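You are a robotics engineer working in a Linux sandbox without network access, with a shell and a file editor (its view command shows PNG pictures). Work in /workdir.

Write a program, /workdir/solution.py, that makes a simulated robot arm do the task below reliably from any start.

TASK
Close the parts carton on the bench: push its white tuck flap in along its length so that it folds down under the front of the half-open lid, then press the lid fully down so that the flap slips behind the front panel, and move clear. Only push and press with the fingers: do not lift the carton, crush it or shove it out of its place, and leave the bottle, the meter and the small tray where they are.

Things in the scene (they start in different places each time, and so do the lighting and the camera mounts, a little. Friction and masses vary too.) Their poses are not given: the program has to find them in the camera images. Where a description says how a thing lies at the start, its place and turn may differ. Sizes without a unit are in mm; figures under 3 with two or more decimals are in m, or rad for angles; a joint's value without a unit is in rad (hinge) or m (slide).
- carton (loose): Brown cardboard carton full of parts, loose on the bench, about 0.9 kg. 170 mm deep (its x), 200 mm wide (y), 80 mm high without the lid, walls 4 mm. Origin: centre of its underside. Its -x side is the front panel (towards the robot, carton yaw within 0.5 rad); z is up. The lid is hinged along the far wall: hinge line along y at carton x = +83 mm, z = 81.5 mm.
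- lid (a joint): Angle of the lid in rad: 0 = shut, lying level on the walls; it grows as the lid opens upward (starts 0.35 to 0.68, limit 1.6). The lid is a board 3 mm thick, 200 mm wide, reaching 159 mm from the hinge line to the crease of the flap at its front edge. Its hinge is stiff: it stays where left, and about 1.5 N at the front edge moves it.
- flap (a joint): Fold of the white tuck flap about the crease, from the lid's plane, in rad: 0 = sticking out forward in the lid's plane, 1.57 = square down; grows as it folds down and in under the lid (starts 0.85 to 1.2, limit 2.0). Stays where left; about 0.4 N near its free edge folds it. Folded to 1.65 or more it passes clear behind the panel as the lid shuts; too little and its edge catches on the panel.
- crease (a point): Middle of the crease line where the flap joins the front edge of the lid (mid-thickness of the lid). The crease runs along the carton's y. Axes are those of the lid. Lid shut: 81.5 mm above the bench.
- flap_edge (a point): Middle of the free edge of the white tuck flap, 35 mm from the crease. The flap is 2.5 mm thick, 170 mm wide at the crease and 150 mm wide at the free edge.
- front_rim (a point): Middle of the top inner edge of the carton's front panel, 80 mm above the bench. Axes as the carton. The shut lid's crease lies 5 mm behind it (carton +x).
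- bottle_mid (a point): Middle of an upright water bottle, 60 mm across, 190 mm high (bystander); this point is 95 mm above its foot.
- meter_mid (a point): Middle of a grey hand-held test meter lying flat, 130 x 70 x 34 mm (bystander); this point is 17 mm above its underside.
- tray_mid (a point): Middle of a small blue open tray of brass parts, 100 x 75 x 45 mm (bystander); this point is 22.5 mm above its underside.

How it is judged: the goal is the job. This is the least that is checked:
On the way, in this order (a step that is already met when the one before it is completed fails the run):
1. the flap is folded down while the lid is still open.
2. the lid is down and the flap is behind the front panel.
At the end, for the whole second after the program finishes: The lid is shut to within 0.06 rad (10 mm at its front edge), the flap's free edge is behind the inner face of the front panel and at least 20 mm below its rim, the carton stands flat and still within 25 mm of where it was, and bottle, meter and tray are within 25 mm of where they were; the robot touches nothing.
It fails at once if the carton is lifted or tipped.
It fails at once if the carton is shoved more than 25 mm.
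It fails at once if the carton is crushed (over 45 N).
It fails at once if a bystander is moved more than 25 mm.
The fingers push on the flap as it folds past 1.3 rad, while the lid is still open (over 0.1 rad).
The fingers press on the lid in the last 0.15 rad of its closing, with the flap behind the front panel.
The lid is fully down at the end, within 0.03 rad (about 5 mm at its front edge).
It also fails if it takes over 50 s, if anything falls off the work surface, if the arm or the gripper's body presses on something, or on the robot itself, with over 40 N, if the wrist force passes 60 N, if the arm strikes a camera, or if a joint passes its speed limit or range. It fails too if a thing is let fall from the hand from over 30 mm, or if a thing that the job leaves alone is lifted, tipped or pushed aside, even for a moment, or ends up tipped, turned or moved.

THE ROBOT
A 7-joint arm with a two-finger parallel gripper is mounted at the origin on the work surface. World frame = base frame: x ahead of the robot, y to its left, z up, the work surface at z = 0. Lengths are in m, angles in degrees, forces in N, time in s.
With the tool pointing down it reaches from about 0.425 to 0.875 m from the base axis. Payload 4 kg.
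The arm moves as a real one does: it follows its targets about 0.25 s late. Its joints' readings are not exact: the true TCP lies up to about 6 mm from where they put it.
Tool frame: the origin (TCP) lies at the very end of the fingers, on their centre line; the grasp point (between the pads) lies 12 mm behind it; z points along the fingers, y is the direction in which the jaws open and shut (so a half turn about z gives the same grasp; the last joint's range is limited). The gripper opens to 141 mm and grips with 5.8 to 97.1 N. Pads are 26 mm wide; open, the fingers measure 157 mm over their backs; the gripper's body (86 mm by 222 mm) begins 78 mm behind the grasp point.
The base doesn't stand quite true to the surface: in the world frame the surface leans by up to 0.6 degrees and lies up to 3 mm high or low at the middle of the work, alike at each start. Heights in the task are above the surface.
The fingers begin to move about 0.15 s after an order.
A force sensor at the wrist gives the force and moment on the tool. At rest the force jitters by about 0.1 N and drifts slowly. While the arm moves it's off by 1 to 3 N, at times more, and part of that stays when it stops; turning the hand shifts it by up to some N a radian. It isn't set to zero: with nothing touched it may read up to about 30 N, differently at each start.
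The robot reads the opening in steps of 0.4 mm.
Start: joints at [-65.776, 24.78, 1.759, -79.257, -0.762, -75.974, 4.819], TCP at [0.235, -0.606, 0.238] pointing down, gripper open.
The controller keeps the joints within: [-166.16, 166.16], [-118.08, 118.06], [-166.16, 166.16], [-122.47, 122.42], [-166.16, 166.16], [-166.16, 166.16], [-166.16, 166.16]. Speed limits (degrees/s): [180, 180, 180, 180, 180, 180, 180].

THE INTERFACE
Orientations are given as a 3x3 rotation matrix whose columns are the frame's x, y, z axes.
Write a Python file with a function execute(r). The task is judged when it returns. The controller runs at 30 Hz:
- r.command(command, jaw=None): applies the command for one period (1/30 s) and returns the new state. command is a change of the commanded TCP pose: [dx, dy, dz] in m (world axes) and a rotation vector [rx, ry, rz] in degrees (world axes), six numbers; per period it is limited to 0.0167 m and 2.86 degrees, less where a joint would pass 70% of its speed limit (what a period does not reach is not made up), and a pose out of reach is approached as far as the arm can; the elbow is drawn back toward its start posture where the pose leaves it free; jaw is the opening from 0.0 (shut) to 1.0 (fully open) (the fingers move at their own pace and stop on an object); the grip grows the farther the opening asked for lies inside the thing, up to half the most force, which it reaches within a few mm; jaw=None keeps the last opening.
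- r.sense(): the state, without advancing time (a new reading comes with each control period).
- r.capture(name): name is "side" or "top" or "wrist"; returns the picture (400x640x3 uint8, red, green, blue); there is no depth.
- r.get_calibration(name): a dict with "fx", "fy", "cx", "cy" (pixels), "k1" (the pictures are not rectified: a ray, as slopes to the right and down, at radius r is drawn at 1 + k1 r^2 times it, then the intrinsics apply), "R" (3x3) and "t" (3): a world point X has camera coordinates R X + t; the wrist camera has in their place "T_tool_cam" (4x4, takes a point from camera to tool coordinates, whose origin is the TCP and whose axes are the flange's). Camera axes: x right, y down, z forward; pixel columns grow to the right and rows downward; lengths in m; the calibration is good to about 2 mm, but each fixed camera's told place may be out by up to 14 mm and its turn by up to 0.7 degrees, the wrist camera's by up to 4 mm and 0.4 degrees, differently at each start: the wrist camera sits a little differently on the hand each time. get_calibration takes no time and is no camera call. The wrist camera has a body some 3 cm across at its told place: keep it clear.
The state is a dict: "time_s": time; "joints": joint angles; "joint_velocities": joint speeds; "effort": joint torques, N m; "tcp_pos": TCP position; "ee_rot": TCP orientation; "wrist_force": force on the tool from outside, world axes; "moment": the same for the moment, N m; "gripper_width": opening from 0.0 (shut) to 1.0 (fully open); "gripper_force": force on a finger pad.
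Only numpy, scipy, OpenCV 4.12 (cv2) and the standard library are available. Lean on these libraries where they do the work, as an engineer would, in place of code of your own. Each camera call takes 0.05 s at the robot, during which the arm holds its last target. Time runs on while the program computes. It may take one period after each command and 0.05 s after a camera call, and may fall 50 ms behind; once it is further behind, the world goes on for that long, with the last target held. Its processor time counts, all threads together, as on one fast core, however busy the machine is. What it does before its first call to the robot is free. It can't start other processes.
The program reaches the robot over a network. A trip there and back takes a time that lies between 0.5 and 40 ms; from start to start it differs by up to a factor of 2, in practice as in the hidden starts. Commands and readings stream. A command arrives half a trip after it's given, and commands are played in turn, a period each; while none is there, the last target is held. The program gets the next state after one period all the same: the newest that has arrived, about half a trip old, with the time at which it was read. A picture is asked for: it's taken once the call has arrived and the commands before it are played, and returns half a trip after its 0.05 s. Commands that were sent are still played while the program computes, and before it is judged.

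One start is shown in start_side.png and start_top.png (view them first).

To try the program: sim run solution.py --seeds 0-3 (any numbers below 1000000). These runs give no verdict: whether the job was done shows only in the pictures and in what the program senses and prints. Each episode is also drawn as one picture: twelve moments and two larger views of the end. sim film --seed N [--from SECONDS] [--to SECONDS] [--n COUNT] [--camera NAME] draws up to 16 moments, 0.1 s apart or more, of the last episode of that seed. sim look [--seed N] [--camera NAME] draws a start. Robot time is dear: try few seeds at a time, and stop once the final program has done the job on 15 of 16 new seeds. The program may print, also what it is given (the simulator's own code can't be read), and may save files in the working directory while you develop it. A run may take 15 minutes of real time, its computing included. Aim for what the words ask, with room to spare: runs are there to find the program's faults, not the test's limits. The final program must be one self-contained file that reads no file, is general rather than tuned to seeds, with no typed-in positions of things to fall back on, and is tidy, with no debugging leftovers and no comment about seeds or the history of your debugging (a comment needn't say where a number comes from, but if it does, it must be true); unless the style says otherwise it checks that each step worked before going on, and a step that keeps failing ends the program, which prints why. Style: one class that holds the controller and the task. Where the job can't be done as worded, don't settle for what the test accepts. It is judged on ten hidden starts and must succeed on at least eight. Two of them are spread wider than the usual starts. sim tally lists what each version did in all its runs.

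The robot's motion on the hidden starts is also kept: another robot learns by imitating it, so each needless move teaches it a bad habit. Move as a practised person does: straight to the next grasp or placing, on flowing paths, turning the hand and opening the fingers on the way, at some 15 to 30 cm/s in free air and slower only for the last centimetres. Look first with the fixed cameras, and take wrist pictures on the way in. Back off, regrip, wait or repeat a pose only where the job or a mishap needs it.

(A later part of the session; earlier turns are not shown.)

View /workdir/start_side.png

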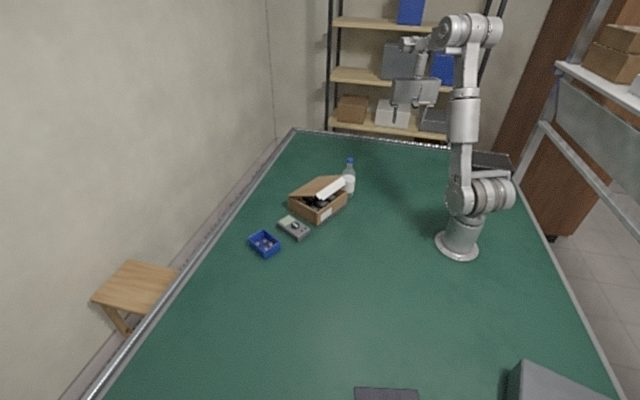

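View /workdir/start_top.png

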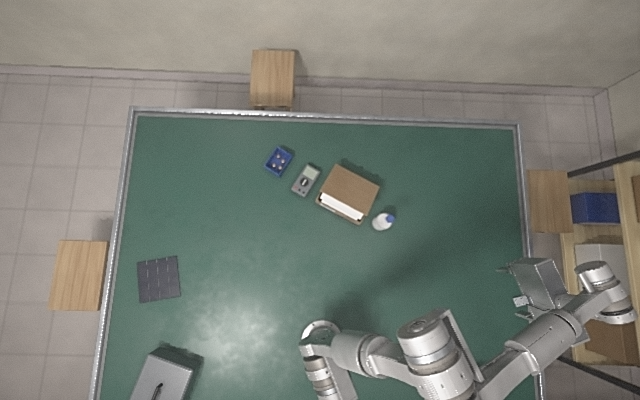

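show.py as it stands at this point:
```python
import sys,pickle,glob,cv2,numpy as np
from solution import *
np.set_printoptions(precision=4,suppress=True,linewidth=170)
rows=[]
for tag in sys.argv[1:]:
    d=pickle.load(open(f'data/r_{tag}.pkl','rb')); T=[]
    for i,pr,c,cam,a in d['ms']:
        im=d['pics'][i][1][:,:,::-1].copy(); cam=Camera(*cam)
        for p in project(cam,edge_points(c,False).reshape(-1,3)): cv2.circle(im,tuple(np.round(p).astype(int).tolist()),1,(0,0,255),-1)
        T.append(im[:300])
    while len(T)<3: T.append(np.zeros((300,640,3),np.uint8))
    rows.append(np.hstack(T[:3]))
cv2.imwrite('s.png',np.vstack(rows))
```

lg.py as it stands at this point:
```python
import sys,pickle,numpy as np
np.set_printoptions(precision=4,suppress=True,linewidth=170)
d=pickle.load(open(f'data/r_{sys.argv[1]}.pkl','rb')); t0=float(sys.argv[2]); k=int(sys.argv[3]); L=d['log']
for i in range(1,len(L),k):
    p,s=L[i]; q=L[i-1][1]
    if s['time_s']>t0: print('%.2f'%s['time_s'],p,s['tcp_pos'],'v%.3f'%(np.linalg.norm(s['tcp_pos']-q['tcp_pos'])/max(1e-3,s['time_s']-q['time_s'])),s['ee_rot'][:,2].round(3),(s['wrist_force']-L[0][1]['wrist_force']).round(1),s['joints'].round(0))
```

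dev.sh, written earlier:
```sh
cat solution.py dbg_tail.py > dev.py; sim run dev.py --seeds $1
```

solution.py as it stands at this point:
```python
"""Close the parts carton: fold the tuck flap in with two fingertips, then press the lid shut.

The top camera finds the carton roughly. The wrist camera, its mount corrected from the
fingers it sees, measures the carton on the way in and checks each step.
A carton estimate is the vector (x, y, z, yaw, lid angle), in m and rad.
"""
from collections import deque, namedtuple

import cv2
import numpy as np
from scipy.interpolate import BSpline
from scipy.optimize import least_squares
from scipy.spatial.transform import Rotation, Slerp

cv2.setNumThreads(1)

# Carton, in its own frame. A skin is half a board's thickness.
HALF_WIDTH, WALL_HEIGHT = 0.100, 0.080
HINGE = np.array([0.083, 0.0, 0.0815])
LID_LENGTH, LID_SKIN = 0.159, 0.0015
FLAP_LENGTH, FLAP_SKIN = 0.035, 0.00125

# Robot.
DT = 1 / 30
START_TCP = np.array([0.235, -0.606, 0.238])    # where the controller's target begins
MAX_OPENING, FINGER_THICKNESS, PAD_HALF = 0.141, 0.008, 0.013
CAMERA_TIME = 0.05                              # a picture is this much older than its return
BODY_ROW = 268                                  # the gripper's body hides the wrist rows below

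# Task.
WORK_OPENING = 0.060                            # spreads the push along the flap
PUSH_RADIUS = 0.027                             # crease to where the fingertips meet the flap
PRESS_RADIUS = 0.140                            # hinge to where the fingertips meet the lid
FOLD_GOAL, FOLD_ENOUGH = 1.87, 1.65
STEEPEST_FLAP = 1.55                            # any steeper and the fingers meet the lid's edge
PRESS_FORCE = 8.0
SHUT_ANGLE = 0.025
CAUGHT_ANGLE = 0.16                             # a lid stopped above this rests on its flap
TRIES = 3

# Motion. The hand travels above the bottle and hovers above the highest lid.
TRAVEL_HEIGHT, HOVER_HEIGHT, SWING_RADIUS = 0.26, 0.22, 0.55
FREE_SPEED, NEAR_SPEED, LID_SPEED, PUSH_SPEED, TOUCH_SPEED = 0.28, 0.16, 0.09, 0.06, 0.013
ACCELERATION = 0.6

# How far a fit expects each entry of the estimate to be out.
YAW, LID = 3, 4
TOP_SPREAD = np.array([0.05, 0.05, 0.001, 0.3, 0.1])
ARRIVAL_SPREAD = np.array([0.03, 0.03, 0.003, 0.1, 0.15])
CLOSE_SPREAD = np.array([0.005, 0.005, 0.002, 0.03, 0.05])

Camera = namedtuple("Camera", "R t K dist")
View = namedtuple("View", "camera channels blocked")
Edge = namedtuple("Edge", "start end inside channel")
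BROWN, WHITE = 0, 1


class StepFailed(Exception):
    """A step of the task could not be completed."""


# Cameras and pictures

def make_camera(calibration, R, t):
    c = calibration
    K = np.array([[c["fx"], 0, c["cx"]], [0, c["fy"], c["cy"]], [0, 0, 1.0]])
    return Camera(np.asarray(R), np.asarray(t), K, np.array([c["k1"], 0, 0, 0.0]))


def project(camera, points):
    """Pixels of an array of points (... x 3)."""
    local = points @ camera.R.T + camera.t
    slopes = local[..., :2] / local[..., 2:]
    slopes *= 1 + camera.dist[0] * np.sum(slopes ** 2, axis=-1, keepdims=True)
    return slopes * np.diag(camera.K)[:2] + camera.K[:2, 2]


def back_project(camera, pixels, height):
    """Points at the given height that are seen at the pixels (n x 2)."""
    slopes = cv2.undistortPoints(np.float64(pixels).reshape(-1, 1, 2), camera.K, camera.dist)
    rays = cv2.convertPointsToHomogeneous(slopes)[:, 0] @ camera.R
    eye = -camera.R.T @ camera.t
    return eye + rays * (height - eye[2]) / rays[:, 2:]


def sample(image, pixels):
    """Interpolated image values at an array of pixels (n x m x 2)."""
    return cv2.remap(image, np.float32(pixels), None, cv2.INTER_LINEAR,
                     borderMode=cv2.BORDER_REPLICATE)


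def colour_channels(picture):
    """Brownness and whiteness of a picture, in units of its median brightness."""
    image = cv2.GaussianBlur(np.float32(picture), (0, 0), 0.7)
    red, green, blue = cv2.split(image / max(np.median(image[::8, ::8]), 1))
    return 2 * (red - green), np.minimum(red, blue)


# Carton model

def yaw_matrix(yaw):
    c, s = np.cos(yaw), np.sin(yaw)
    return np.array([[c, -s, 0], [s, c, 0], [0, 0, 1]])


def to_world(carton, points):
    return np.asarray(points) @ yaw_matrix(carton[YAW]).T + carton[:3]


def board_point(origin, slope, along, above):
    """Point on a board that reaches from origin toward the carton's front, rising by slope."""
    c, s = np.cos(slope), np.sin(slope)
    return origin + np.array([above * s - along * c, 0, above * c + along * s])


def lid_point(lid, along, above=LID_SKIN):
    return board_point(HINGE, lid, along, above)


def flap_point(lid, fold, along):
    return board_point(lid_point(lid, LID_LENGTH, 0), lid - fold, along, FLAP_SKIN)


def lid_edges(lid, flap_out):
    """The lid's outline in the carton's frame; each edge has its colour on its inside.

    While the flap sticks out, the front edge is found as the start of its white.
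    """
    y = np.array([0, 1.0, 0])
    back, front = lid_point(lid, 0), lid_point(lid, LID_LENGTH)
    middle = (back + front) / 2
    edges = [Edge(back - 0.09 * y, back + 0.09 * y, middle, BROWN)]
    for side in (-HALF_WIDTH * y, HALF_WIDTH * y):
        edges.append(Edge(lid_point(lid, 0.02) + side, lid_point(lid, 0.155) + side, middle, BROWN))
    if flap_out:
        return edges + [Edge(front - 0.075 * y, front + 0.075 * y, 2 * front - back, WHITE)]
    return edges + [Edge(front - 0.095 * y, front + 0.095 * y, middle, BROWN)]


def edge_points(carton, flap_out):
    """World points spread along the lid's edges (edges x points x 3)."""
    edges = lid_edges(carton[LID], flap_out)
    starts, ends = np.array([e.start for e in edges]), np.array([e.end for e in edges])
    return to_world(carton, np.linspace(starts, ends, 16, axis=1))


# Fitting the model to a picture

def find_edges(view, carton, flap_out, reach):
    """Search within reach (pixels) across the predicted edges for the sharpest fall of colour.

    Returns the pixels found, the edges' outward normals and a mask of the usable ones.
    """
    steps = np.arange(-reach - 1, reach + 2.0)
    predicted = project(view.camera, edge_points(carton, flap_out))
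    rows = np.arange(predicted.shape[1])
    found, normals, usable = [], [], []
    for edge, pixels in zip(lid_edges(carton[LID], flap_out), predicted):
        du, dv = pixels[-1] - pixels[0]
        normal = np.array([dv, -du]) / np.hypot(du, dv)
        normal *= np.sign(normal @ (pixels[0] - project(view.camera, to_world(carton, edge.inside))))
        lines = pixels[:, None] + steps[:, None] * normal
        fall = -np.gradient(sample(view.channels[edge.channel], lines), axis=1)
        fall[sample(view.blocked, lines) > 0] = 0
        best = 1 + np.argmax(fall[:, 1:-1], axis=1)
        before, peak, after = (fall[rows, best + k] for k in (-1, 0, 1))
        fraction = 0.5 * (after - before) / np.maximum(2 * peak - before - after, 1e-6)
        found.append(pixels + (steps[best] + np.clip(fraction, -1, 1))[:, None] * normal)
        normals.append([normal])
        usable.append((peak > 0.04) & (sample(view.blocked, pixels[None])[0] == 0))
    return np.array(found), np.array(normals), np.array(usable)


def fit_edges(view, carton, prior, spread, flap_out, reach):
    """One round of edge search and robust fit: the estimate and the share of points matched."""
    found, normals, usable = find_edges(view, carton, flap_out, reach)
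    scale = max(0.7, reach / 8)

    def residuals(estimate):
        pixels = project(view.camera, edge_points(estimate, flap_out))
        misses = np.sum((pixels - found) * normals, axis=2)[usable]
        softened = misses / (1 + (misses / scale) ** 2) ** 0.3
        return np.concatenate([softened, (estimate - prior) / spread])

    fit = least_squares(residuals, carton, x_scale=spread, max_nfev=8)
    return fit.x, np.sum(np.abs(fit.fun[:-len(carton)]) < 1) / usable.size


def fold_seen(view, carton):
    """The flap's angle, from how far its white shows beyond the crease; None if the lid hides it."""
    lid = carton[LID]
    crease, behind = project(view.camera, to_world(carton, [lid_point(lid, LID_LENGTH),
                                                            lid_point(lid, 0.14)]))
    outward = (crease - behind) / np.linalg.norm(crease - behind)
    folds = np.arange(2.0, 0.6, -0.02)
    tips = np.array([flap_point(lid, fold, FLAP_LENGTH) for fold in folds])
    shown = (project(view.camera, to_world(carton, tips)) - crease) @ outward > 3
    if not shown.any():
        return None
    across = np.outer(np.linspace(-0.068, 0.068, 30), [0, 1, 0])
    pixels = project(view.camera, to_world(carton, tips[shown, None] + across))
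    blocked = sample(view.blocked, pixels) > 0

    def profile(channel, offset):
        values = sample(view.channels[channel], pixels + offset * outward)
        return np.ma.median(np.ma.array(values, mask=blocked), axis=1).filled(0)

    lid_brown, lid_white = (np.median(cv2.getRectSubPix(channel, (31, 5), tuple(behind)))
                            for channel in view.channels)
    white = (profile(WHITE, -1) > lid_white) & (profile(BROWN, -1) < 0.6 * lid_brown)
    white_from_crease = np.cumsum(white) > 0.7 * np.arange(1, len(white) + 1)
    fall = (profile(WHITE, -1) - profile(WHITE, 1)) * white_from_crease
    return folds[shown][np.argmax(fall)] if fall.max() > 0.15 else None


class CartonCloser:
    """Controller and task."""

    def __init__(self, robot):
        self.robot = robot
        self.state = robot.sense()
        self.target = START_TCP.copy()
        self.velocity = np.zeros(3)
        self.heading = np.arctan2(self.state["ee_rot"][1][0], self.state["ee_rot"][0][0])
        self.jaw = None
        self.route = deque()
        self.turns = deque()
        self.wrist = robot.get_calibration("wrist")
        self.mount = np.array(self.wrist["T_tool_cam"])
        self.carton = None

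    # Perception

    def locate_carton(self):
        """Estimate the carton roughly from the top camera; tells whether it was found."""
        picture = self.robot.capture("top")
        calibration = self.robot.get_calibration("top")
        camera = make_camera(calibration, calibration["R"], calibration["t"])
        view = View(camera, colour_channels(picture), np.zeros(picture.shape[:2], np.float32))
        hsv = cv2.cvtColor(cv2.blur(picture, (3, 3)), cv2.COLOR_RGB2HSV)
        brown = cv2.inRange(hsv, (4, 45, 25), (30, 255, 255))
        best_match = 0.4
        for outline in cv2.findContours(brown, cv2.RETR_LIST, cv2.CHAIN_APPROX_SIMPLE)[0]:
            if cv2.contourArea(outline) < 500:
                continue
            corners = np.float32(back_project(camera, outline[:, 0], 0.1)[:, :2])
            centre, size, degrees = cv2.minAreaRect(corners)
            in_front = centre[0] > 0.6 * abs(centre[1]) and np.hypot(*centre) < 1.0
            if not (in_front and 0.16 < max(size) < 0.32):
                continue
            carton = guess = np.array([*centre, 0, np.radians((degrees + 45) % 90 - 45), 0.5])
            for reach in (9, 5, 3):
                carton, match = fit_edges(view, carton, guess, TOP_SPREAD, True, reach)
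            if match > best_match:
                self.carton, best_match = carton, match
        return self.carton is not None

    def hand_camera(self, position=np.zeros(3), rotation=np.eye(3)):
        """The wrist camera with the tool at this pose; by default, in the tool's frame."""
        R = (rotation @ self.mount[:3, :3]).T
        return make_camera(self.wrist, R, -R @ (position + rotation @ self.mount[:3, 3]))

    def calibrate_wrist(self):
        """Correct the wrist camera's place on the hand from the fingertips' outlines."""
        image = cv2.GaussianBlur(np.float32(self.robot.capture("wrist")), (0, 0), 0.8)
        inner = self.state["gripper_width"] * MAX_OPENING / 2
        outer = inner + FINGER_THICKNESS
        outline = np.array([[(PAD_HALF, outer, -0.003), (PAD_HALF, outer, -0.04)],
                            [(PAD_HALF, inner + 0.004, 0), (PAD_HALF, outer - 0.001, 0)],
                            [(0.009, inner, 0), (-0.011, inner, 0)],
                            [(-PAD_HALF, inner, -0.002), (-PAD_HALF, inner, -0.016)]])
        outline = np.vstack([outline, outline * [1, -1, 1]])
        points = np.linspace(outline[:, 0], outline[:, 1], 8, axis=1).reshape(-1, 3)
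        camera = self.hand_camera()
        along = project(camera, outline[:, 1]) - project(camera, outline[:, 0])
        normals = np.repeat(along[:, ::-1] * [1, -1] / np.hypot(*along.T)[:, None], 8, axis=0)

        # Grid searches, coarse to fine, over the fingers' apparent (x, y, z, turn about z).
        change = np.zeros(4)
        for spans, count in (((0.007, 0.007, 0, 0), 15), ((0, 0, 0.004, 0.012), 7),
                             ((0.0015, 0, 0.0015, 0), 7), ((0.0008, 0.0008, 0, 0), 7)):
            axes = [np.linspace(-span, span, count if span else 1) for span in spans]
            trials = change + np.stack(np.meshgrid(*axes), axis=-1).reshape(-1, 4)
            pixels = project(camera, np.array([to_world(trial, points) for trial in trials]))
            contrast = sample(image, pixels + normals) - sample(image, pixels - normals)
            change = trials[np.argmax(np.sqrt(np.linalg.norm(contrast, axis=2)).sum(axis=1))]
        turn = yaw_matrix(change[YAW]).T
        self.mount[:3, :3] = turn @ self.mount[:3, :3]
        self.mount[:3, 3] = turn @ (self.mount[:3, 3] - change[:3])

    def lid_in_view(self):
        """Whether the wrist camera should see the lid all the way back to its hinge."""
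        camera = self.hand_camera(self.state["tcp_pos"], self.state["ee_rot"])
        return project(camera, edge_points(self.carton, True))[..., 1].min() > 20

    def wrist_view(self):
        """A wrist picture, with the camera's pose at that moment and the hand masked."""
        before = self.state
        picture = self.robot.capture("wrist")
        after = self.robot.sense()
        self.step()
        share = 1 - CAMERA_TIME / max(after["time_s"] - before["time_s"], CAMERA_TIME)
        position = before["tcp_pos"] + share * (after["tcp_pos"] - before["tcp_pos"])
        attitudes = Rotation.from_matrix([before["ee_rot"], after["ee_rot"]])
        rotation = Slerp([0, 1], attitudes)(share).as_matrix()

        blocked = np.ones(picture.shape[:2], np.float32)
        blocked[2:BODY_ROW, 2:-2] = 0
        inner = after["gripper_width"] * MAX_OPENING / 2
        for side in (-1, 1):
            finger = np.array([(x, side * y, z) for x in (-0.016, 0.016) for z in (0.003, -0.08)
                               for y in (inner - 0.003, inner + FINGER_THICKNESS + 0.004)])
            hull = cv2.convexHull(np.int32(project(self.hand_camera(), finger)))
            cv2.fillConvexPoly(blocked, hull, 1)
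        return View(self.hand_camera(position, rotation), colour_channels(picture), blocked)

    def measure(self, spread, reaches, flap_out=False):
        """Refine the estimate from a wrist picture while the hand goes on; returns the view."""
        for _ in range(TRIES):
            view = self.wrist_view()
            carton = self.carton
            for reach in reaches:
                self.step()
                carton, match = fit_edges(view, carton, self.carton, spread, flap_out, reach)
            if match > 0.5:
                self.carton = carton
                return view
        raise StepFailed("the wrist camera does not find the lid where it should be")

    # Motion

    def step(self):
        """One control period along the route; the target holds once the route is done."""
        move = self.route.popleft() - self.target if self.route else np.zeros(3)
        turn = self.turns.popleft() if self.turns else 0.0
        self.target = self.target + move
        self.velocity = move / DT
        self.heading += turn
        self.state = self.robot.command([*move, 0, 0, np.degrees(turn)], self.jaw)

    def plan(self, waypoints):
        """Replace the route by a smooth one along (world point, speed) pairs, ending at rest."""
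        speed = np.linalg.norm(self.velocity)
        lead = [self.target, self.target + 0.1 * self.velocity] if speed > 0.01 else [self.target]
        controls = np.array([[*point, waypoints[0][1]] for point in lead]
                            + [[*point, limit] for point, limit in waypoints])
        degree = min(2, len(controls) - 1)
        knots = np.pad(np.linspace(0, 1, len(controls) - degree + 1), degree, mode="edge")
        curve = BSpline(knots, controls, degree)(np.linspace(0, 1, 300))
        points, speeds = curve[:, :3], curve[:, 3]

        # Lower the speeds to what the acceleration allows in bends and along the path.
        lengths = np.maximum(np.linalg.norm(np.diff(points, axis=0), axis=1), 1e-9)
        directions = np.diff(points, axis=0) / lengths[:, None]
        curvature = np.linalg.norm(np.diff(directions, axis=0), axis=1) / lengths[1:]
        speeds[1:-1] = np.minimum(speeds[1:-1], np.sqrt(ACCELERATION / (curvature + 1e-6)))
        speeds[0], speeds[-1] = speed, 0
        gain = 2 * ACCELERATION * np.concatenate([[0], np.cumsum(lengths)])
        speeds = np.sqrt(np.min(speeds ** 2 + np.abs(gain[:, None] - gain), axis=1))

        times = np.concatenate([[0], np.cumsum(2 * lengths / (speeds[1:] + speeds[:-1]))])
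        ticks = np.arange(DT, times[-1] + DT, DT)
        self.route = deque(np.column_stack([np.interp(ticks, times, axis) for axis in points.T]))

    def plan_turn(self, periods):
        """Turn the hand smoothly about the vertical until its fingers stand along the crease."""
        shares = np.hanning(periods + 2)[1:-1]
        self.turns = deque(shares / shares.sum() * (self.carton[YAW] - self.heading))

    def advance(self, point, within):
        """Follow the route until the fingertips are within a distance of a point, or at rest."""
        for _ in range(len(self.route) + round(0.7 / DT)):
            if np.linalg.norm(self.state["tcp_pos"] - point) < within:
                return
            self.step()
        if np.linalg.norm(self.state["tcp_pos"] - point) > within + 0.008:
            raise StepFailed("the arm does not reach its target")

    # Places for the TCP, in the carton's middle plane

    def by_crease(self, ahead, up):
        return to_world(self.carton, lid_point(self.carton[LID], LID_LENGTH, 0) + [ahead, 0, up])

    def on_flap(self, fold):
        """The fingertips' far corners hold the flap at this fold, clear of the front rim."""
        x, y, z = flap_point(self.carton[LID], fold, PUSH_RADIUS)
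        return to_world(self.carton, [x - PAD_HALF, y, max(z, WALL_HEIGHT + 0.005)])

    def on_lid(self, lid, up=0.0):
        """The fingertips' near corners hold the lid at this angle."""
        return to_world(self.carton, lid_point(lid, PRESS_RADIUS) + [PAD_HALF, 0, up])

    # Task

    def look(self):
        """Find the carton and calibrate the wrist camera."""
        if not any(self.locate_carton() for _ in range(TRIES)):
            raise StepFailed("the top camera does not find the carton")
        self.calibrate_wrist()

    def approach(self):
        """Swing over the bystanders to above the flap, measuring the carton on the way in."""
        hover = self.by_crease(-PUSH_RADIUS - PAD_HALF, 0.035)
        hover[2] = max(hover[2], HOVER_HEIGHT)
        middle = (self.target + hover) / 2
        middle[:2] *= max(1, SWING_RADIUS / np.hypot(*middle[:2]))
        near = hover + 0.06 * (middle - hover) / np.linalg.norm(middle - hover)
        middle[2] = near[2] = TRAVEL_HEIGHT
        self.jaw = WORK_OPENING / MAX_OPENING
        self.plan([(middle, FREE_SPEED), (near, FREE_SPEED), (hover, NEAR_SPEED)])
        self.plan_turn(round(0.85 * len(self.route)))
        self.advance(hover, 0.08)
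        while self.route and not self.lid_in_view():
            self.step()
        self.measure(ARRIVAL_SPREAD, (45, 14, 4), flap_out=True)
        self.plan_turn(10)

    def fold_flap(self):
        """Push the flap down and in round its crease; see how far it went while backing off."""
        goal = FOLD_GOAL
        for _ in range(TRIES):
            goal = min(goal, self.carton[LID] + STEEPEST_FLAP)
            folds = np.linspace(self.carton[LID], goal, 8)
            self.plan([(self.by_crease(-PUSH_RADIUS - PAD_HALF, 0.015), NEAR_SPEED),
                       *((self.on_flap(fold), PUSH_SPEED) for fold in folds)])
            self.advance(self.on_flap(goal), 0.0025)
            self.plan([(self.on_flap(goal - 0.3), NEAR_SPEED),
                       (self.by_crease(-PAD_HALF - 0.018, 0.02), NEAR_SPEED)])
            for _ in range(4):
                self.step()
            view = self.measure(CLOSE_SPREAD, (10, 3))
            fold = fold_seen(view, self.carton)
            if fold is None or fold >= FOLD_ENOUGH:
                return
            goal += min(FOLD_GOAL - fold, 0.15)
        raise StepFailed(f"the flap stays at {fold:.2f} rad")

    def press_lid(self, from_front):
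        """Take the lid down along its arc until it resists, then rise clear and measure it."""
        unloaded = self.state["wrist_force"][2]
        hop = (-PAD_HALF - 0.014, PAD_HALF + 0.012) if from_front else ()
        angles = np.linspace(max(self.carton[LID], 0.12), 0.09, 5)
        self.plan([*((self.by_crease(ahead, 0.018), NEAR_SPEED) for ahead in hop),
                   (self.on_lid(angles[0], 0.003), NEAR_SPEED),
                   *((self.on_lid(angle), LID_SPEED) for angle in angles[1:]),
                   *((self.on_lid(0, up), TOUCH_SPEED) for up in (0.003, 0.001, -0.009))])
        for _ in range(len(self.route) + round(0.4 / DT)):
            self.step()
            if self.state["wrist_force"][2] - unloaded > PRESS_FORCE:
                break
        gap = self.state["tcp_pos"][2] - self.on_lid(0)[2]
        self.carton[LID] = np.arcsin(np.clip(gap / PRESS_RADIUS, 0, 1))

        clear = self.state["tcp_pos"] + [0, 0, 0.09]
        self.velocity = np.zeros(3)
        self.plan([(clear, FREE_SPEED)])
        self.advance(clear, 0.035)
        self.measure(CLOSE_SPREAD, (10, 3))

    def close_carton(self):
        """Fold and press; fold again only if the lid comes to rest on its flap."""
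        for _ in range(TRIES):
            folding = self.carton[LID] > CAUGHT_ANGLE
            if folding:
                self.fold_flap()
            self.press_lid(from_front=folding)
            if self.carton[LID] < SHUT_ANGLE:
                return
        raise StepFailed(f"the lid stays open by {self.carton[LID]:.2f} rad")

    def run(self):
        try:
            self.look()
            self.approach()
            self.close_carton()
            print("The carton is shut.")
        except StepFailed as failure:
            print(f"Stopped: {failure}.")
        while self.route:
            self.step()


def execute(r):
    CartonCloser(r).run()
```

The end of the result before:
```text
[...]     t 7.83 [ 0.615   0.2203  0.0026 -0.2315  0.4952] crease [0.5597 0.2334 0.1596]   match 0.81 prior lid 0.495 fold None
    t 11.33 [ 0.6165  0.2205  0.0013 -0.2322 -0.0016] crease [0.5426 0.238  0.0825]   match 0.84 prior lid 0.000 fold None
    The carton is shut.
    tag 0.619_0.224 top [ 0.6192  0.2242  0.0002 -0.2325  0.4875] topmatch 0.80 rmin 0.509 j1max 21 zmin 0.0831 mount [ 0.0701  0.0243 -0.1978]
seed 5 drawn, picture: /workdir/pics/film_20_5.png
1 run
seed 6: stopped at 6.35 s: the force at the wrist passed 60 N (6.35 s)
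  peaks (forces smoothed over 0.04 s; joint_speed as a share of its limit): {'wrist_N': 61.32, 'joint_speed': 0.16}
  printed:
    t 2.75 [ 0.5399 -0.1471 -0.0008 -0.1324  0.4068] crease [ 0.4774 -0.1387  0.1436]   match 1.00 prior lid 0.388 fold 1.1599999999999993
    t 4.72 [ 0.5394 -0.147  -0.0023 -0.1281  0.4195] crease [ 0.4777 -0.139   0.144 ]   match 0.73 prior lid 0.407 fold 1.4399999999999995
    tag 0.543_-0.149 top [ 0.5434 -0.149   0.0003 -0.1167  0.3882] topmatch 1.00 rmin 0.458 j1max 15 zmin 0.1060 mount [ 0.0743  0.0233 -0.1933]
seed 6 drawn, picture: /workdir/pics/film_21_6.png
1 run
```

```bash
cd /workdir; python3 show.py 0.619_0.224 0.543_-0.149; python3 lg.py 0.543_-0.149 5.8 1 | cut -c1-112
```

View /workdir/s.png

```text
5.83 [ 0.5003 -0.142   0.1143] [ 0.5064 -0.1428  0.1403] v0.090 [ 0.005 -0.    -1.   ] [0.8 0.  0.6] [ -13.   16
5.86 [ 0.4996 -0.1419  0.1114] [ 0.5063 -0.1428  0.1372] v0.092 [ 0.004 -0.001 -1.   ] [0.1 0.4 1.5] [ -13.   16
5.89 [ 0.4989 -0.1418  0.1084] [ 0.5052 -0.1427  0.1341] v0.099 [ 0.002 -0.    -1.   ] [0.7 0.2 1.3] [ -13.   16
5.92 [ 0.4984 -0.1417  0.1055] [ 0.5038 -0.1426  0.1309] v0.105 [-0. -0. -1.] [-0.1  1.   1.3] [ -13.   16.    2
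5.96 [ 0.4978 -0.1416  0.1026] [ 0.5027 -0.1425  0.1277] v0.103 [-0.002 -0.    -1.   ] [-0.6  1.1  1.6] [ -12.  
5.99 [ 0.4974 -0.1416  0.0996] [ 0.502  -0.1425  0.1245] v0.098 [-0.002 -0.001 -1.   ] [-0.6  1.4  1.3] [ -12.  
6.03 [ 0.497  -0.1415  0.0966] [ 0.5013 -0.1425  0.1213] v0.097 [-0.002 -0.001 -1.   ] [-0.7  0.3  1.1] [ -12.  
6.06 [ 0.4966 -0.1415  0.0938] [ 0.5007 -0.1425  0.1182] v0.094 [-0.002 -0.001 -1.   ] [-0.7  0.7  1.6] [ -12.  
6.09 [ 0.4964 -0.1415  0.0913] [ 0.5    -0.1424  0.1151] v0.095 [-0.002 -0.001 -1.   ] [-1.2  0.2  2.2] [ -12.  
6.12 [ 0.4962 -0.1414  0.0892] [ 0.4994 -0.1423  0.112 ] v0.095 [-0.002 -0.001 -1.   ] [-1.1  0.4  1.4] [ -12.  
6.16 [ 0.4961 -0.1414  0.0875] [ 0.4988 -0.1423  0.109 ] v0.094 [-0.002 -0.001 -1.   ] [-0.9  0.6  1.1] [ -12.  
6.19 [ 0.496  -0.1414  0.0863] [ 0.4986 -0.1422  0.1071] v0.055 [-0.001 -0.001 -1.   ] [-5.   3.2 27.9] [ -12.  
6.22 [ 0.496  -0.1414  0.0866] [ 0.4986 -0.1423  0.1066] v0.015 [-0.001 -0.001 -1.   ] [-8.   4.6 43.1] [ -12.  
6.26 [ 0.496  -0.1414  0.0876] [ 0.4986 -0.1423  0.1062] v0.014 [-0.    -0.001 -1.   ] [-11.5   7.   57.6] [ -12
6.29 [ 0.496  -0.1414  0.0893] [ 0.4986 -0.1423  0.106 ] v0.006 [ 0.001 -0.002 -1.   ] [-13.5   7.7  60.5] [ -12
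6.33 [ 0.4961 -0.1414  0.0916] [ 0.4986 -0.1423  0.106 ] v0.001 [ 0.004 -0.002 -1.   ] [-12.9   7.5  58.6] [ -12
```

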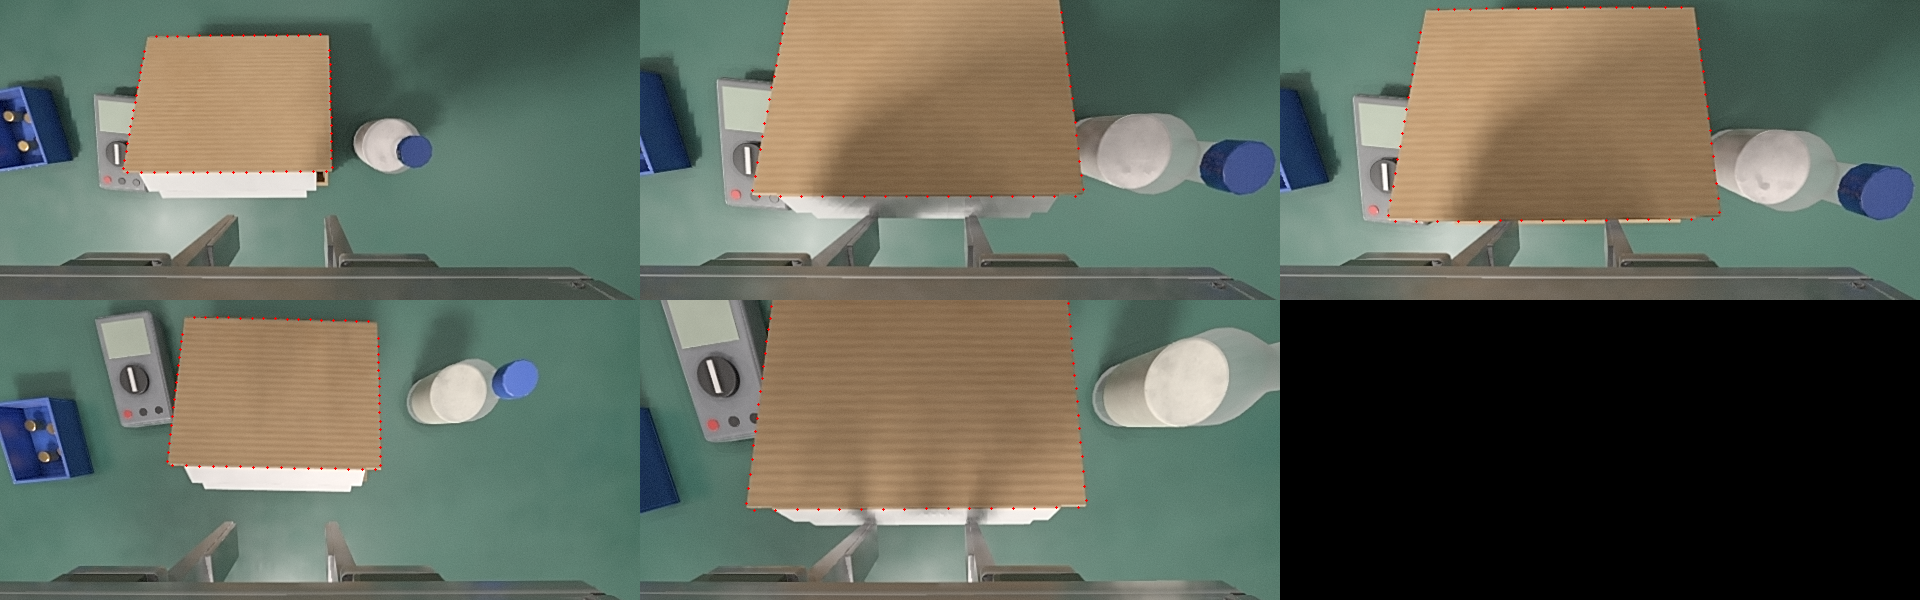

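```bash
cd /workdir; python3 - <<'E'
s=open('solution.py').read()
def rep(a,b):
    global s
    assert s.count(a)==1,a
    s=s.replace(a,b)
rep("BODY_ROW = 268                                  # the gripper's body hides the wrist rows below\n",
    "BODY_EDGE = np.array([0.046, 0.0, -0.090])      # just outside the gripper's body, tool frame\n")
rep("        blocked[2:BODY_ROW, 2:-2] = 0\n","        on_hand = self.hand_camera()\n        blocked[2:int(project(on_hand, BODY_EDGE)[1]), 2:-2] = 0\n")
rep("project(self.hand_camera(), finger)","project(on_hand, finger)")
a=s.index("    blocked = sample(view.blocked, pixels) > 0\n"); b=s.index("    white_from_crease")
s=s[:a]+'''    blocked = sample(view.blocked, pixels + outward) > 0

    def profile(channel, offset):
        values = sample(view.channels[channel], pixels + offset * outward)
        return np.ma.median(np.ma.array(values, mask=blocked), axis=1).filled(0)

    face, tint = profile(WHITE, -1), profile(BROWN, -1)
    lid_white = np.median(cv2.getRectSubPix(view.channels[WHITE], (31, 5), tuple(behind)))
    white = (face > 0.8 * lid_white) & (-0.15 * face < tint) & (tint < 0.4 * face)
'''+s[b:]
rep("fall = (profile(WHITE, -1) - profile(WHITE, 1))","fall = (face - profile(WHITE, 1))")
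rep("np.arange(2.0, 0.6, -0.02)","np.arange(2.0, 0.75, -0.02)")
rep("1.87, 1.65","1.9, 1.65")
rep('''            self.advance(self.on_flap(goal), 0.0025)
''','''            self.finish_route()
            self.advance(self.on_flap(goal), 0.003)
''')
rep('''        while self.route:
            self.step()


''','''        self.finish_route()


''')
rep('''    def advance(self''','''    def finish_route(self):
        while self.route:
            self.step()

    def advance(self''')
rep('''FREE_SPEED, NEAR_SPEED, LID_SPEED, PUSH_SPEED, TOUCH_SPEED = 0.28, 0.16, 0.09, 0.06, 0.013
''','''FREE_SPEED, NEAR_SPEED, PUSH_SPEED = 0.28, 0.16, 0.06
LID_SPEED, TUCK_SPEED, TOUCH_SPEED = 0.11, 0.035, 0.014
''')
rep('''CAUGHT_ANGLE = 0.16''','''TUCK_ANGLE = 0.27                               # the flap nears the rim: the lid slows down
CAUGHT_ANGLE = 0.15''')
a=s.index("        angles = np.linspace(max"); b=s.index("        for _ in range(len(self.route) + round(0.4")
s=s[:a]+'''        angles = np.linspace(max(self.carton[LID], 0.08), 0.06, 9)
        self.plan([*((self.by_crease(ahead, 0.018), NEAR_SPEED) for ahead in hop),
                   *((self.on_lid(angle), LID_SPEED if angle > TUCK_ANGLE + 0.04 else TUCK_SPEED)
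                     for angle in angles),
                   *((self.on_lid(0, up), TOUCH_SPEED) for up in (0.002, 0.0, -0.009))])
'''.replace("TUCK_ANGLE + 0.04","TUCK_ANGLE")+s[b:]
rep("TUCK_ANGLE = 0.27","TUCK_ANGLE = 0.30")
rep('''        self.velocity = np.zeros(3)
        self.plan([(clear''','''        self.velocity = np.array([0, 0, LID_SPEED])     # take the load off at once
        self.plan([(clear''')
open('solution.py','w').write(s)
E
cat > t_fold.py <<'E'
import pickle,glob
from solution import *
class Fake:
    def __init__(s,p): s.p=p; s.k=0
    def sense(s): return s.p[3]
    def capture(s,n): return s.p[1]
    def get_calibration(s,n): return s.p[4]
    def command(s,*a): return s.p[3]
for f in sorted(glob.glob('data/r_*.pkl')):
    d=pickle.load(open(f,'rb')); o=[]
    for i,pr,c,cam,a in d['ms']:
        if c[LID]<.1: continue
        k=CartonCloser(Fake(d['pics'][i])); k.mount=d['mount']; v=k.wrist_view()._replace(camera=Camera(*cam)); r=fold_seen(v,c); o.append((round(float(c[LID]),2),r and round(float(r),2)))
    print(f,o,project(k.hand_camera(),BODY_EDGE)[1].round())
E
python3 t_fold.py
(cat solution.py dbg_tail.py; cat <<'E'
_of=Dbg.on_flap
def of(s,f): return _of(s,min(f,1.55) if len(s.ms)<2 else f)
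Dbg.on_flap=of
E
) > fa.py
(cat fa.py; echo "
def fold_seen(v,c): return None if len(Dbg.ms)<3 else _fs(v,c)") > fb.py
sim run fa.py --seeds 5; sim run fb.py --seeds 6
```

```text
data/r_0.543_-0.149.pkl [(0.41, 1.16), (0.42, None)] 209.0
data/r_0.546_-0.227.pkl [(0.55, 1.2), (0.55, None)] 207.0
data/r_0.567_-0.061.pkl [(0.52, None), (0.51, None)] 213.0
data/r_0.570_0.213.pkl [(0.48, 1.0), (0.47, None)] 211.0
data/r_0.614_0.005.pkl [(0.56, None), (0.56, None)] 212.0
data/r_0.619_0.224.pkl [(0.5, None), (0.51, None), (0.5, None), (0.5, None)] 195.0
data/r_0.679_0.003.pkl [(0.65, 0.98), (0.65, None)] 202.0
seed 5: ran (12.92 s)
  peaks (forces smoothed over 0.04 s; joint_speed as a share of its limit): {'wrist_N': 24.61, 'joint_speed': 0.15}
  printed:
    t 3.89 [ 0.6153  0.2195  0.0025 -0.2311  0.498 ] crease [0.5601 0.2325 0.1599]   match 1.00 prior lid 0.488 fold None
    t 6.00 [ 0.6153  0.2201  0.0012 -0.2302  0.5056] crease [0.5606 0.2329 0.1597]   match 0.61 prior lid 0.498 fold None
    t 8.67 [ 0.6162  0.2205  0.0008 -0.232   0.2019] crease [0.5454 0.2372 0.1142]   match 0.59 prior lid 0.192 fold None
    Stopped: the wrist camera does not find the lid where it should be.
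    tag 0.619_0.224 top [ 0.6192  0.2242  0.0002 -0.2325  0.4875] topmatch 0.80 rmin 0.509 j1max 21 zmin 0.0885 mount [ 0.0701  0.0243 -0.1978]
seed 5 drawn, picture: /workdir/pics/film_22_5.png
1 run
seed 6: ran (6.5 s)
  peaks (forces smoothed over 0.04 s; joint_speed as a share of its limit): {'wrist_N': 1.29, 'joint_speed': 0.16}
  printed:
    t 2.75 [ 0.5399 -0.1471 -0.0008 -0.1324  0.4068] crease [ 0.4774 -0.1387  0.1436]   match 1.00 prior lid 0.388 fold 1.1599999999999993
    Stopped: the wrist camera does not find the lid where it should be.
    tag 0.543_-0.149 top [ 0.5434 -0.149   0.0003 -0.1167  0.3882] topmatch 1.00 rmin 0.458 j1max 15 zmin 0.1201 mount [ 0.0743  0.0233 -0.1933]
seed 6 drawn, picture: /workdir/pics/film_23_6.png
1 run
```

```bash
cd /workdir; python3 - <<'E'
s=open('solution.py').read()
def rep(a,b):
    global s
    assert s.count(a)==1,a
    s=s.replace(a,b)
rep("BODY_EDGE = np.array([0.046, 0.0, -0.090])      # just outside the gripper's body, tool frame\n","BODY_ROW = 256                                  # the gripper's body may hide the wrist rows below\n")
rep("        on_hand = self.hand_camera()\n        blocked[2:int(project(on_hand, BODY_EDGE)[1]), 2:-2] = 0\n","        blocked[2:BODY_ROW, 2:-2] = 0\n")
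rep("project(on_hand, finger)","project(self.hand_camera(), finger)")
rep("np.sum(np.abs(fit.fun[:-len(carton)]) < 1) / usable.size","np.sum(np.abs(fit.fun[:-len(carton)]) < 1) / max(usable.sum(), 0.75 * usable.size)")
rep("    return fit.x, np.sum(np.abs(fit.fun[:-len(carton)]) < 1) /","    matched = np.sum(np.abs(fit.fun[:-len(carton)]) < 1)\n    return fit.x, matched /")
open('solution.py','w').write(s)
E
sed -i 's/,project(k.hand_camera(),BODY_EDGE)\[1\].round()//' t_fold.py; python3 t_fold.py
(cat solution.py dbg_tail.py; cat <<'E'
_of=Dbg.on_flap
def of(s,f): return _of(s,min(f,1.55) if len(s.ms)<2 else f)
Dbg.on_flap=of
E
) > fa.py
(cat fa.py; echo "
def fold_seen(v,c): return None if len(Dbg.ms)<3 else _fs(v,c)") > fb.py
sim run fa.py --seeds 5; sim run fb.py --seeds 6
```

```text
data/r_0.543_-0.149.pkl [(0.41, 1.16)]
data/r_0.546_-0.227.pkl [(0.55, 1.2), (0.55, 1.76)]
data/r_0.567_-0.061.pkl [(0.52, 1.0), (0.51, 1.74)]
data/r_0.570_0.213.pkl [(0.48, 1.0), (0.47, None)]
data/r_0.614_0.005.pkl [(0.56, 1.04), (0.56, 1.74)]
data/r_0.619_0.224.pkl [(0.5, 1.14), (0.51, 1.42), (0.2, None)]
data/r_0.679_0.003.pkl [(0.65, 0.98), (0.65, 1.82)]
seed 5: ran (12.55 s)
  peaks (forces smoothed over 0.04 s; joint_speed as a share of its limit): {'wrist_N': 14.39, 'joint_speed': 0.15}
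  printed:
    t 3.89 [ 0.6153  0.2195  0.0025 -0.2311  0.498 ] crease [0.5601 0.2325 0.1599]   match 1.00 prior lid 0.488 fold 1.1399999999999992
    t 5.66 [ 0.6143  0.2204  0.0016 -0.2306  0.5064] crease [0.5597 0.2332 0.1602]   match 0.98 prior lid 0.498 fold 1.4999999999999996
    t 7.40 [ 0.6149  0.2204  0.0025 -0.2315  0.4955] crease [0.5596 0.2334 0.1596]   match 0.87 prior lid 0.506 fold 1.7199999999999998
    t 11.23 [ 0.6165  0.2205  0.0013 -0.2328 -0.0029] crease [0.5425 0.2381 0.0823]   match 1.00 prior lid 0.000 fold None
    The carton is shut.
    tag 0.619_0.224 top [ 0.6192  0.2242  0.0002 -0.2325  0.4875] topmatch 0.80 rmin 0.509 j1max 21 zmin 0.0832 mount [ 0.0701  0.0243 -0.1978]
seed 5 drawn, picture: /workdir/pics/film_24_5.png
1 run
seed 6: ran (17.72 s)
  peaks (forces smoothed over 0.04 s; joint_speed as a share of its limit): {'wrist_N': 37.42, 'joint_speed': 0.16}
  printed:
    t 2.75 [ 0.5399 -0.1471 -0.0008 -0.1324  0.4068] crease [ 0.4774 -0.1387  0.1436]   match 1.00 prior lid 0.388 fold 1.1599999999999993
    t 4.69 [ 0.5394 -0.147  -0.0023 -0.1288  0.4195] crease [ 0.4777 -0.139   0.144 ]   match 1.00 prior lid 0.407 fold 1.4799999999999995
    t 7.30 [ 0.5409 -0.1471 -0.0017 -0.1338  0.1961] crease [ 0.4686 -0.1373  0.1108]   match 1.00 prior lid 0.197 fold None
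    t 9.78 [ 0.5433 -0.1479 -0.0027 -0.1304  0.204 ] crease [ 0.4712 -0.1384  0.111 ]   match 0.81 prior lid 0.196 fold None
    t 11.85 [ 0.5447 -0.1479 -0.0019 -0.1334  0.1998] crease [ 0.4725 -0.1383  0.1111]   match 0.96 prior lid 0.201 fold None
    t 14.32 [ 0.5468 -0.1487 -0.0026 -0.13    0.2048] crease [ 0.4747 -0.1393  0.1112]   match 0.81 prior lid 0.200 fold None
    t 16.40 [ 0.5482 -0.1488 -0.0018 -0.1338  0.1999] crease [ 0.476  -0.1391  0.1113]   match 0.98 prior lid 0.203 fold None
    Stopped: the lid stays open by 0.20 rad.
    tag 0.543_-0.149 top [ 0.5434 -0.149   0.0003 -0.1167  0.3882] topmatch 1.00 rmin 0.451 j1max 15 zmin 0.0849 mount [ 0.0743  0.0233 -0.1933]
seed 6 drawn, picture: /workdir/pics/film_25_6.png
1 run
```

```bash
cd /workdir; python3 - <<'E'
s=open('solution.py').read()
def rep(a,b):
    global s
    assert s.count(a)==1,a
    s=s.replace(a,b)
a=s.index("    def close_carton"); b=s.index("    def run(")
s=s[:a]+'''    def shut_lid(self):
        """Press until the lid is seen to be down; a flap resting on the rim is not forced."""
        for attempt in range(TRIES):
            self.press_lid(from_front=attempt == 0)
            if self.carton[LID] < SHUT_ANGLE:
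                return
            if CAUGHT_ANGLE < self.carton[LID] < TUCK_ANGLE:
                raise StepFailed("the flap has caught on the front panel")
        raise StepFailed(f"the lid stays open by {self.carton[LID]:.2f} rad")

'''+s[b:]
rep("            self.close_carton()\n","            self.fold_flap()\n            self.shut_lid()\n")
rep('''at this fold, clear of the front rim."""
        x, y, z = flap_point(self.carton[LID], fold, PUSH_RADIUS)
        return to_world(self.carton, [x - PAD_HALF, y, max(z, WALL_HEIGHT + 0.005)])
''','''at this fold."""
        corner = flap_point(self.carton[LID], fold, PUSH_RADIUS)
        return to_world(self.carton, corner - [PAD_HALF, 0, 0])
''')
rep("HALF_WIDTH, WALL_HEIGHT = 0.100, 0.080","HALF_WIDTH = 0.100")
rep("# a lid stopped above this rests on its flap","# from here up, the flap can rest on the rim")
open('solution.py','w').write(s)
E
sh dev.sh 7-14 | grep -v drawn | cut -c1-150
```

```text
seed 7: ran (10.59 s)
  peaks (forces smoothed over 0.04 s; joint_speed as a share of its limit): {'wrist_N': 15.29, 'joint_speed': 0.16}
  printed:
    t 3.77 [ 0.5626  0.1958  0.0021 -0.2853  0.5994] crease [0.5163 0.2094 0.1733]   match 1.00 prior lid 0.565 fold 1.1399999999999992
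    t 5.42 [ 0.5633  0.1964  0.0012 -0.2838  0.6034] crease [0.5173 0.2098 0.1729]   match 1.00 prior lid 0.599 fold 1.7799999999999998
    t 9.27 [ 0.565   0.1962 -0.0003 -0.2848  0.0025] crease [0.492  0.2175 0.0816]   match 1.00 prior lid 0.000 fold None
    The carton is shut.
    tag 0.564_0.194 top [ 0.5643  0.1943  0.0002 -0.2761  0.5648] topmatch 0.98 rmin 0.481 j1max 22 zmin 0.0826 mount [ 0.0741  0.0261 -0.1951]
seed 8: ran (10.75 s)
  peaks (forces smoothed over 0.04 s; joint_speed as a share of its limit): {'wrist_N': 16.3, 'joint_speed': 0.17}
  printed:
    t 3.74 [0.5189 0.178  0.0002 0.2805 0.5286] crease [0.4667 0.163  0.1619]   match 1.00 prior lid 0.507 fold 1.0999999999999992
    t 5.58 [0.5189 0.1777 0.0008 0.2802 0.5275] crease [0.4666 0.1627 0.1623]   match 0.85 prior lid 0.529 fold 1.7599999999999998
    t 9.43 [ 0.5204  0.1784 -0.0003  0.2788 -0.0048] crease [0.4473 0.1575 0.0805]   match 1.00 prior lid 0.000 fold None
    The carton is shut.
    tag 0.526_0.177 top [0.5258 0.1765 0.0002 0.2796 0.5072] topmatch 1.00 rmin 0.442 j1max 23 zmin 0.0820 mount [ 0.0743  0.0258 -0.1946]
seed 9: ran (10.09 s)
  peaks (forces smoothed over 0.04 s; joint_speed as a share of its limit): {'wrist_N': 15.71, 'joint_speed': 0.21}
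  printed:
    t 3.11 [ 0.647  -0.0733  0.001   0.2687  0.5606] crease [ 0.5972 -0.087   0.167 ]   match 1.00 prior lid 0.552 fold 1.0199999999999991
    t 4.96 [ 0.6469 -0.0732 -0.0002  0.2694  0.5682] crease [ 0.5977 -0.0868  0.1668]   match 0.94 prior lid 0.561 fold 1.7399999999999998
    t 8.77 [ 0.6483 -0.0725 -0.0002  0.2668 -0.0104] crease [ 0.5749 -0.0926  0.0797]   match 1.00 prior lid 0.000 fold None
    The carton is shut.
    tag 0.665_-0.065 top [ 0.6652 -0.0648  0.0002  0.2768  0.552 ] topmatch 0.78 rmin 0.543 j1max 19 zmin 0.0812 mount [ 0.0732  0.0231 -0.1946]
seed 10: ran (9.36 s)
  peaks (forces smoothed over 0.04 s; joint_speed as a share of its limit): {'wrist_N': 15.96, 'joint_speed': 0.13}
  printed:
    t 2.50 [ 0.6056 -0.1922 -0.0006 -0.3572  0.5893] crease [ 0.5595 -0.175   0.1693]   match 1.00 prior lid 0.589 fold 0.9399999999999991
    t 4.20 [ 0.6058 -0.1922 -0.0011 -0.3579  0.5842] crease [ 0.5593 -0.1748  0.1681]   match 0.98 prior lid 0.589 fold 1.7999999999999998
    t 8.04 [ 0.6076 -0.1924 -0.001  -0.3589 -0.0021] crease [ 0.5364 -0.1657  0.0802]   match 1.00 prior lid 0.000 fold None
    The carton is shut.
    tag 0.608_-0.186 top [ 0.6083 -0.1856  0.0002 -0.3596  0.5889] topmatch 1.00 rmin 0.533 j1max 15 zmin 0.0803 mount [ 0.0758  0.0276 -0.1979]
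seed 11: ran (9.97 s)
  peaks (forces smoothed over 0.04 s; joint_speed as a share of its limit): {'wrist_N': 16.47, 'joint_speed': 0.17}
  printed:
    t 3.09 [ 0.5025  0.0099 -0.0003 -0.4776  0.5085] crease [0.4528 0.0356 0.1586]   match 1.00 prior lid 0.491 fold 1.1599999999999993
    t 4.92 [ 0.5031  0.0087 -0.0002 -0.4777  0.5053] crease [0.4532 0.0345 0.1582]   match 0.85 prior lid 0.509 fold None
    t 8.66 [ 0.5048  0.0082 -0.0004 -0.4787 -0.0001] crease [0.4373 0.0432 0.0811]   match 1.00 prior lid 0.000 fold None
    The carton is shut.
    tag 0.493_0.011 top [ 0.493   0.0109  0.0002 -0.469   0.4911] topmatch 1.00 rmin 0.409 j1max 19 zmin 0.0810 mount [ 0.0768  0.0228 -0.1974]
seed 12: ran (11.3 s)
  peaks (forces smoothed over 0.04 s; joint_speed as a share of its limit): {'wrist_N': 15.76, 'joint_speed': 0.17}
  printed:
    t 4.22 [ 0.4884  0.298   0.0031 -0.3279  0.642 ] crease [0.4464 0.3122 0.1798]   match 1.00 prior lid 0.618 fold 1.0199999999999991
    t 5.90 [ 0.4887  0.2964  0.003  -0.3281  0.6433] crease [0.4469 0.3107 0.1798]   match 0.98 prior lid 0.642 fold 1.7999999999999998
    t 9.97 [ 0.4905  0.2963  0.0016 -0.33   -0.0038] crease [0.4186 0.3209 0.0825]   match 1.00 prior lid 0.000 fold None
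    The carton is shut.
    tag 0.494_0.310 top [ 0.494   0.3096  0.0001 -0.3321  0.6182] topmatch 0.83 rmin 0.466 j1max 24 zmin 0.0828 mount [ 0.0723  0.025  -0.1941]
seed 13: ran (10.7 s)
  peaks (forces smoothed over 0.04 s; joint_speed as a share of its limit): {'wrist_N': 15.73, 'joint_speed': 0.15}
  printed:
    t 3.75 [ 0.6124  0.1623  0.0032 -0.2456  0.3636] crease [0.5488 0.1782 0.1412]   match 1.00 prior lid 0.333 fold 1.1599999999999993
    t 5.76 [ 0.6118  0.1632  0.0014 -0.2443  0.381 ] crease [0.5491 0.1788 0.142 ]   match 0.90 prior lid 0.364 fold None
    t 9.38 [ 0.614   0.1627  0.002  -0.2456 -0.0063] crease [0.5403 0.1812 0.0825]   match 1.00 prior lid 0.000 fold None
    The carton is shut.
    tag 0.629_0.173 top [ 0.6291  0.1731  0.0002 -0.2442  0.3335] topmatch 0.88 rmin 0.507 j1max 21 zmin 0.0827 mount [ 0.0738  0.0222 -0.1946]
seed 14: ran (10.28 s)
  peaks (forces smoothed over 0.04 s; joint_speed as a share of its limit): {'wrist_N': 15.17, 'joint_speed': 0.21}
  printed:
    t 3.30 [0.5928 0.0107 0.0018 0.3487 0.5416] crease [ 0.5427 -0.0074  0.1653]   match 1.00 prior lid 0.522 fold 1.2599999999999993
    t 5.15 [0.5932 0.0102 0.0011 0.3494 0.5495] crease [ 0.5437 -0.0078  0.1657]   match 0.97 prior lid 0.542 fold None
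    t 8.96 [ 0.5944  0.0114 -0.0001  0.3485 -0.0055] crease [ 0.523  -0.0145  0.0805]   match 1.00 prior lid 0.000 fold None
    The carton is shut.
    tag 0.596_0.028 top [0.5957 0.0284 0.0002 0.3657 0.5216] topmatch 1.00 rmin 0.496 j1max 20 zmin 0.0814 mount [ 0.075   0.0241 -0.1956]
8 run
```

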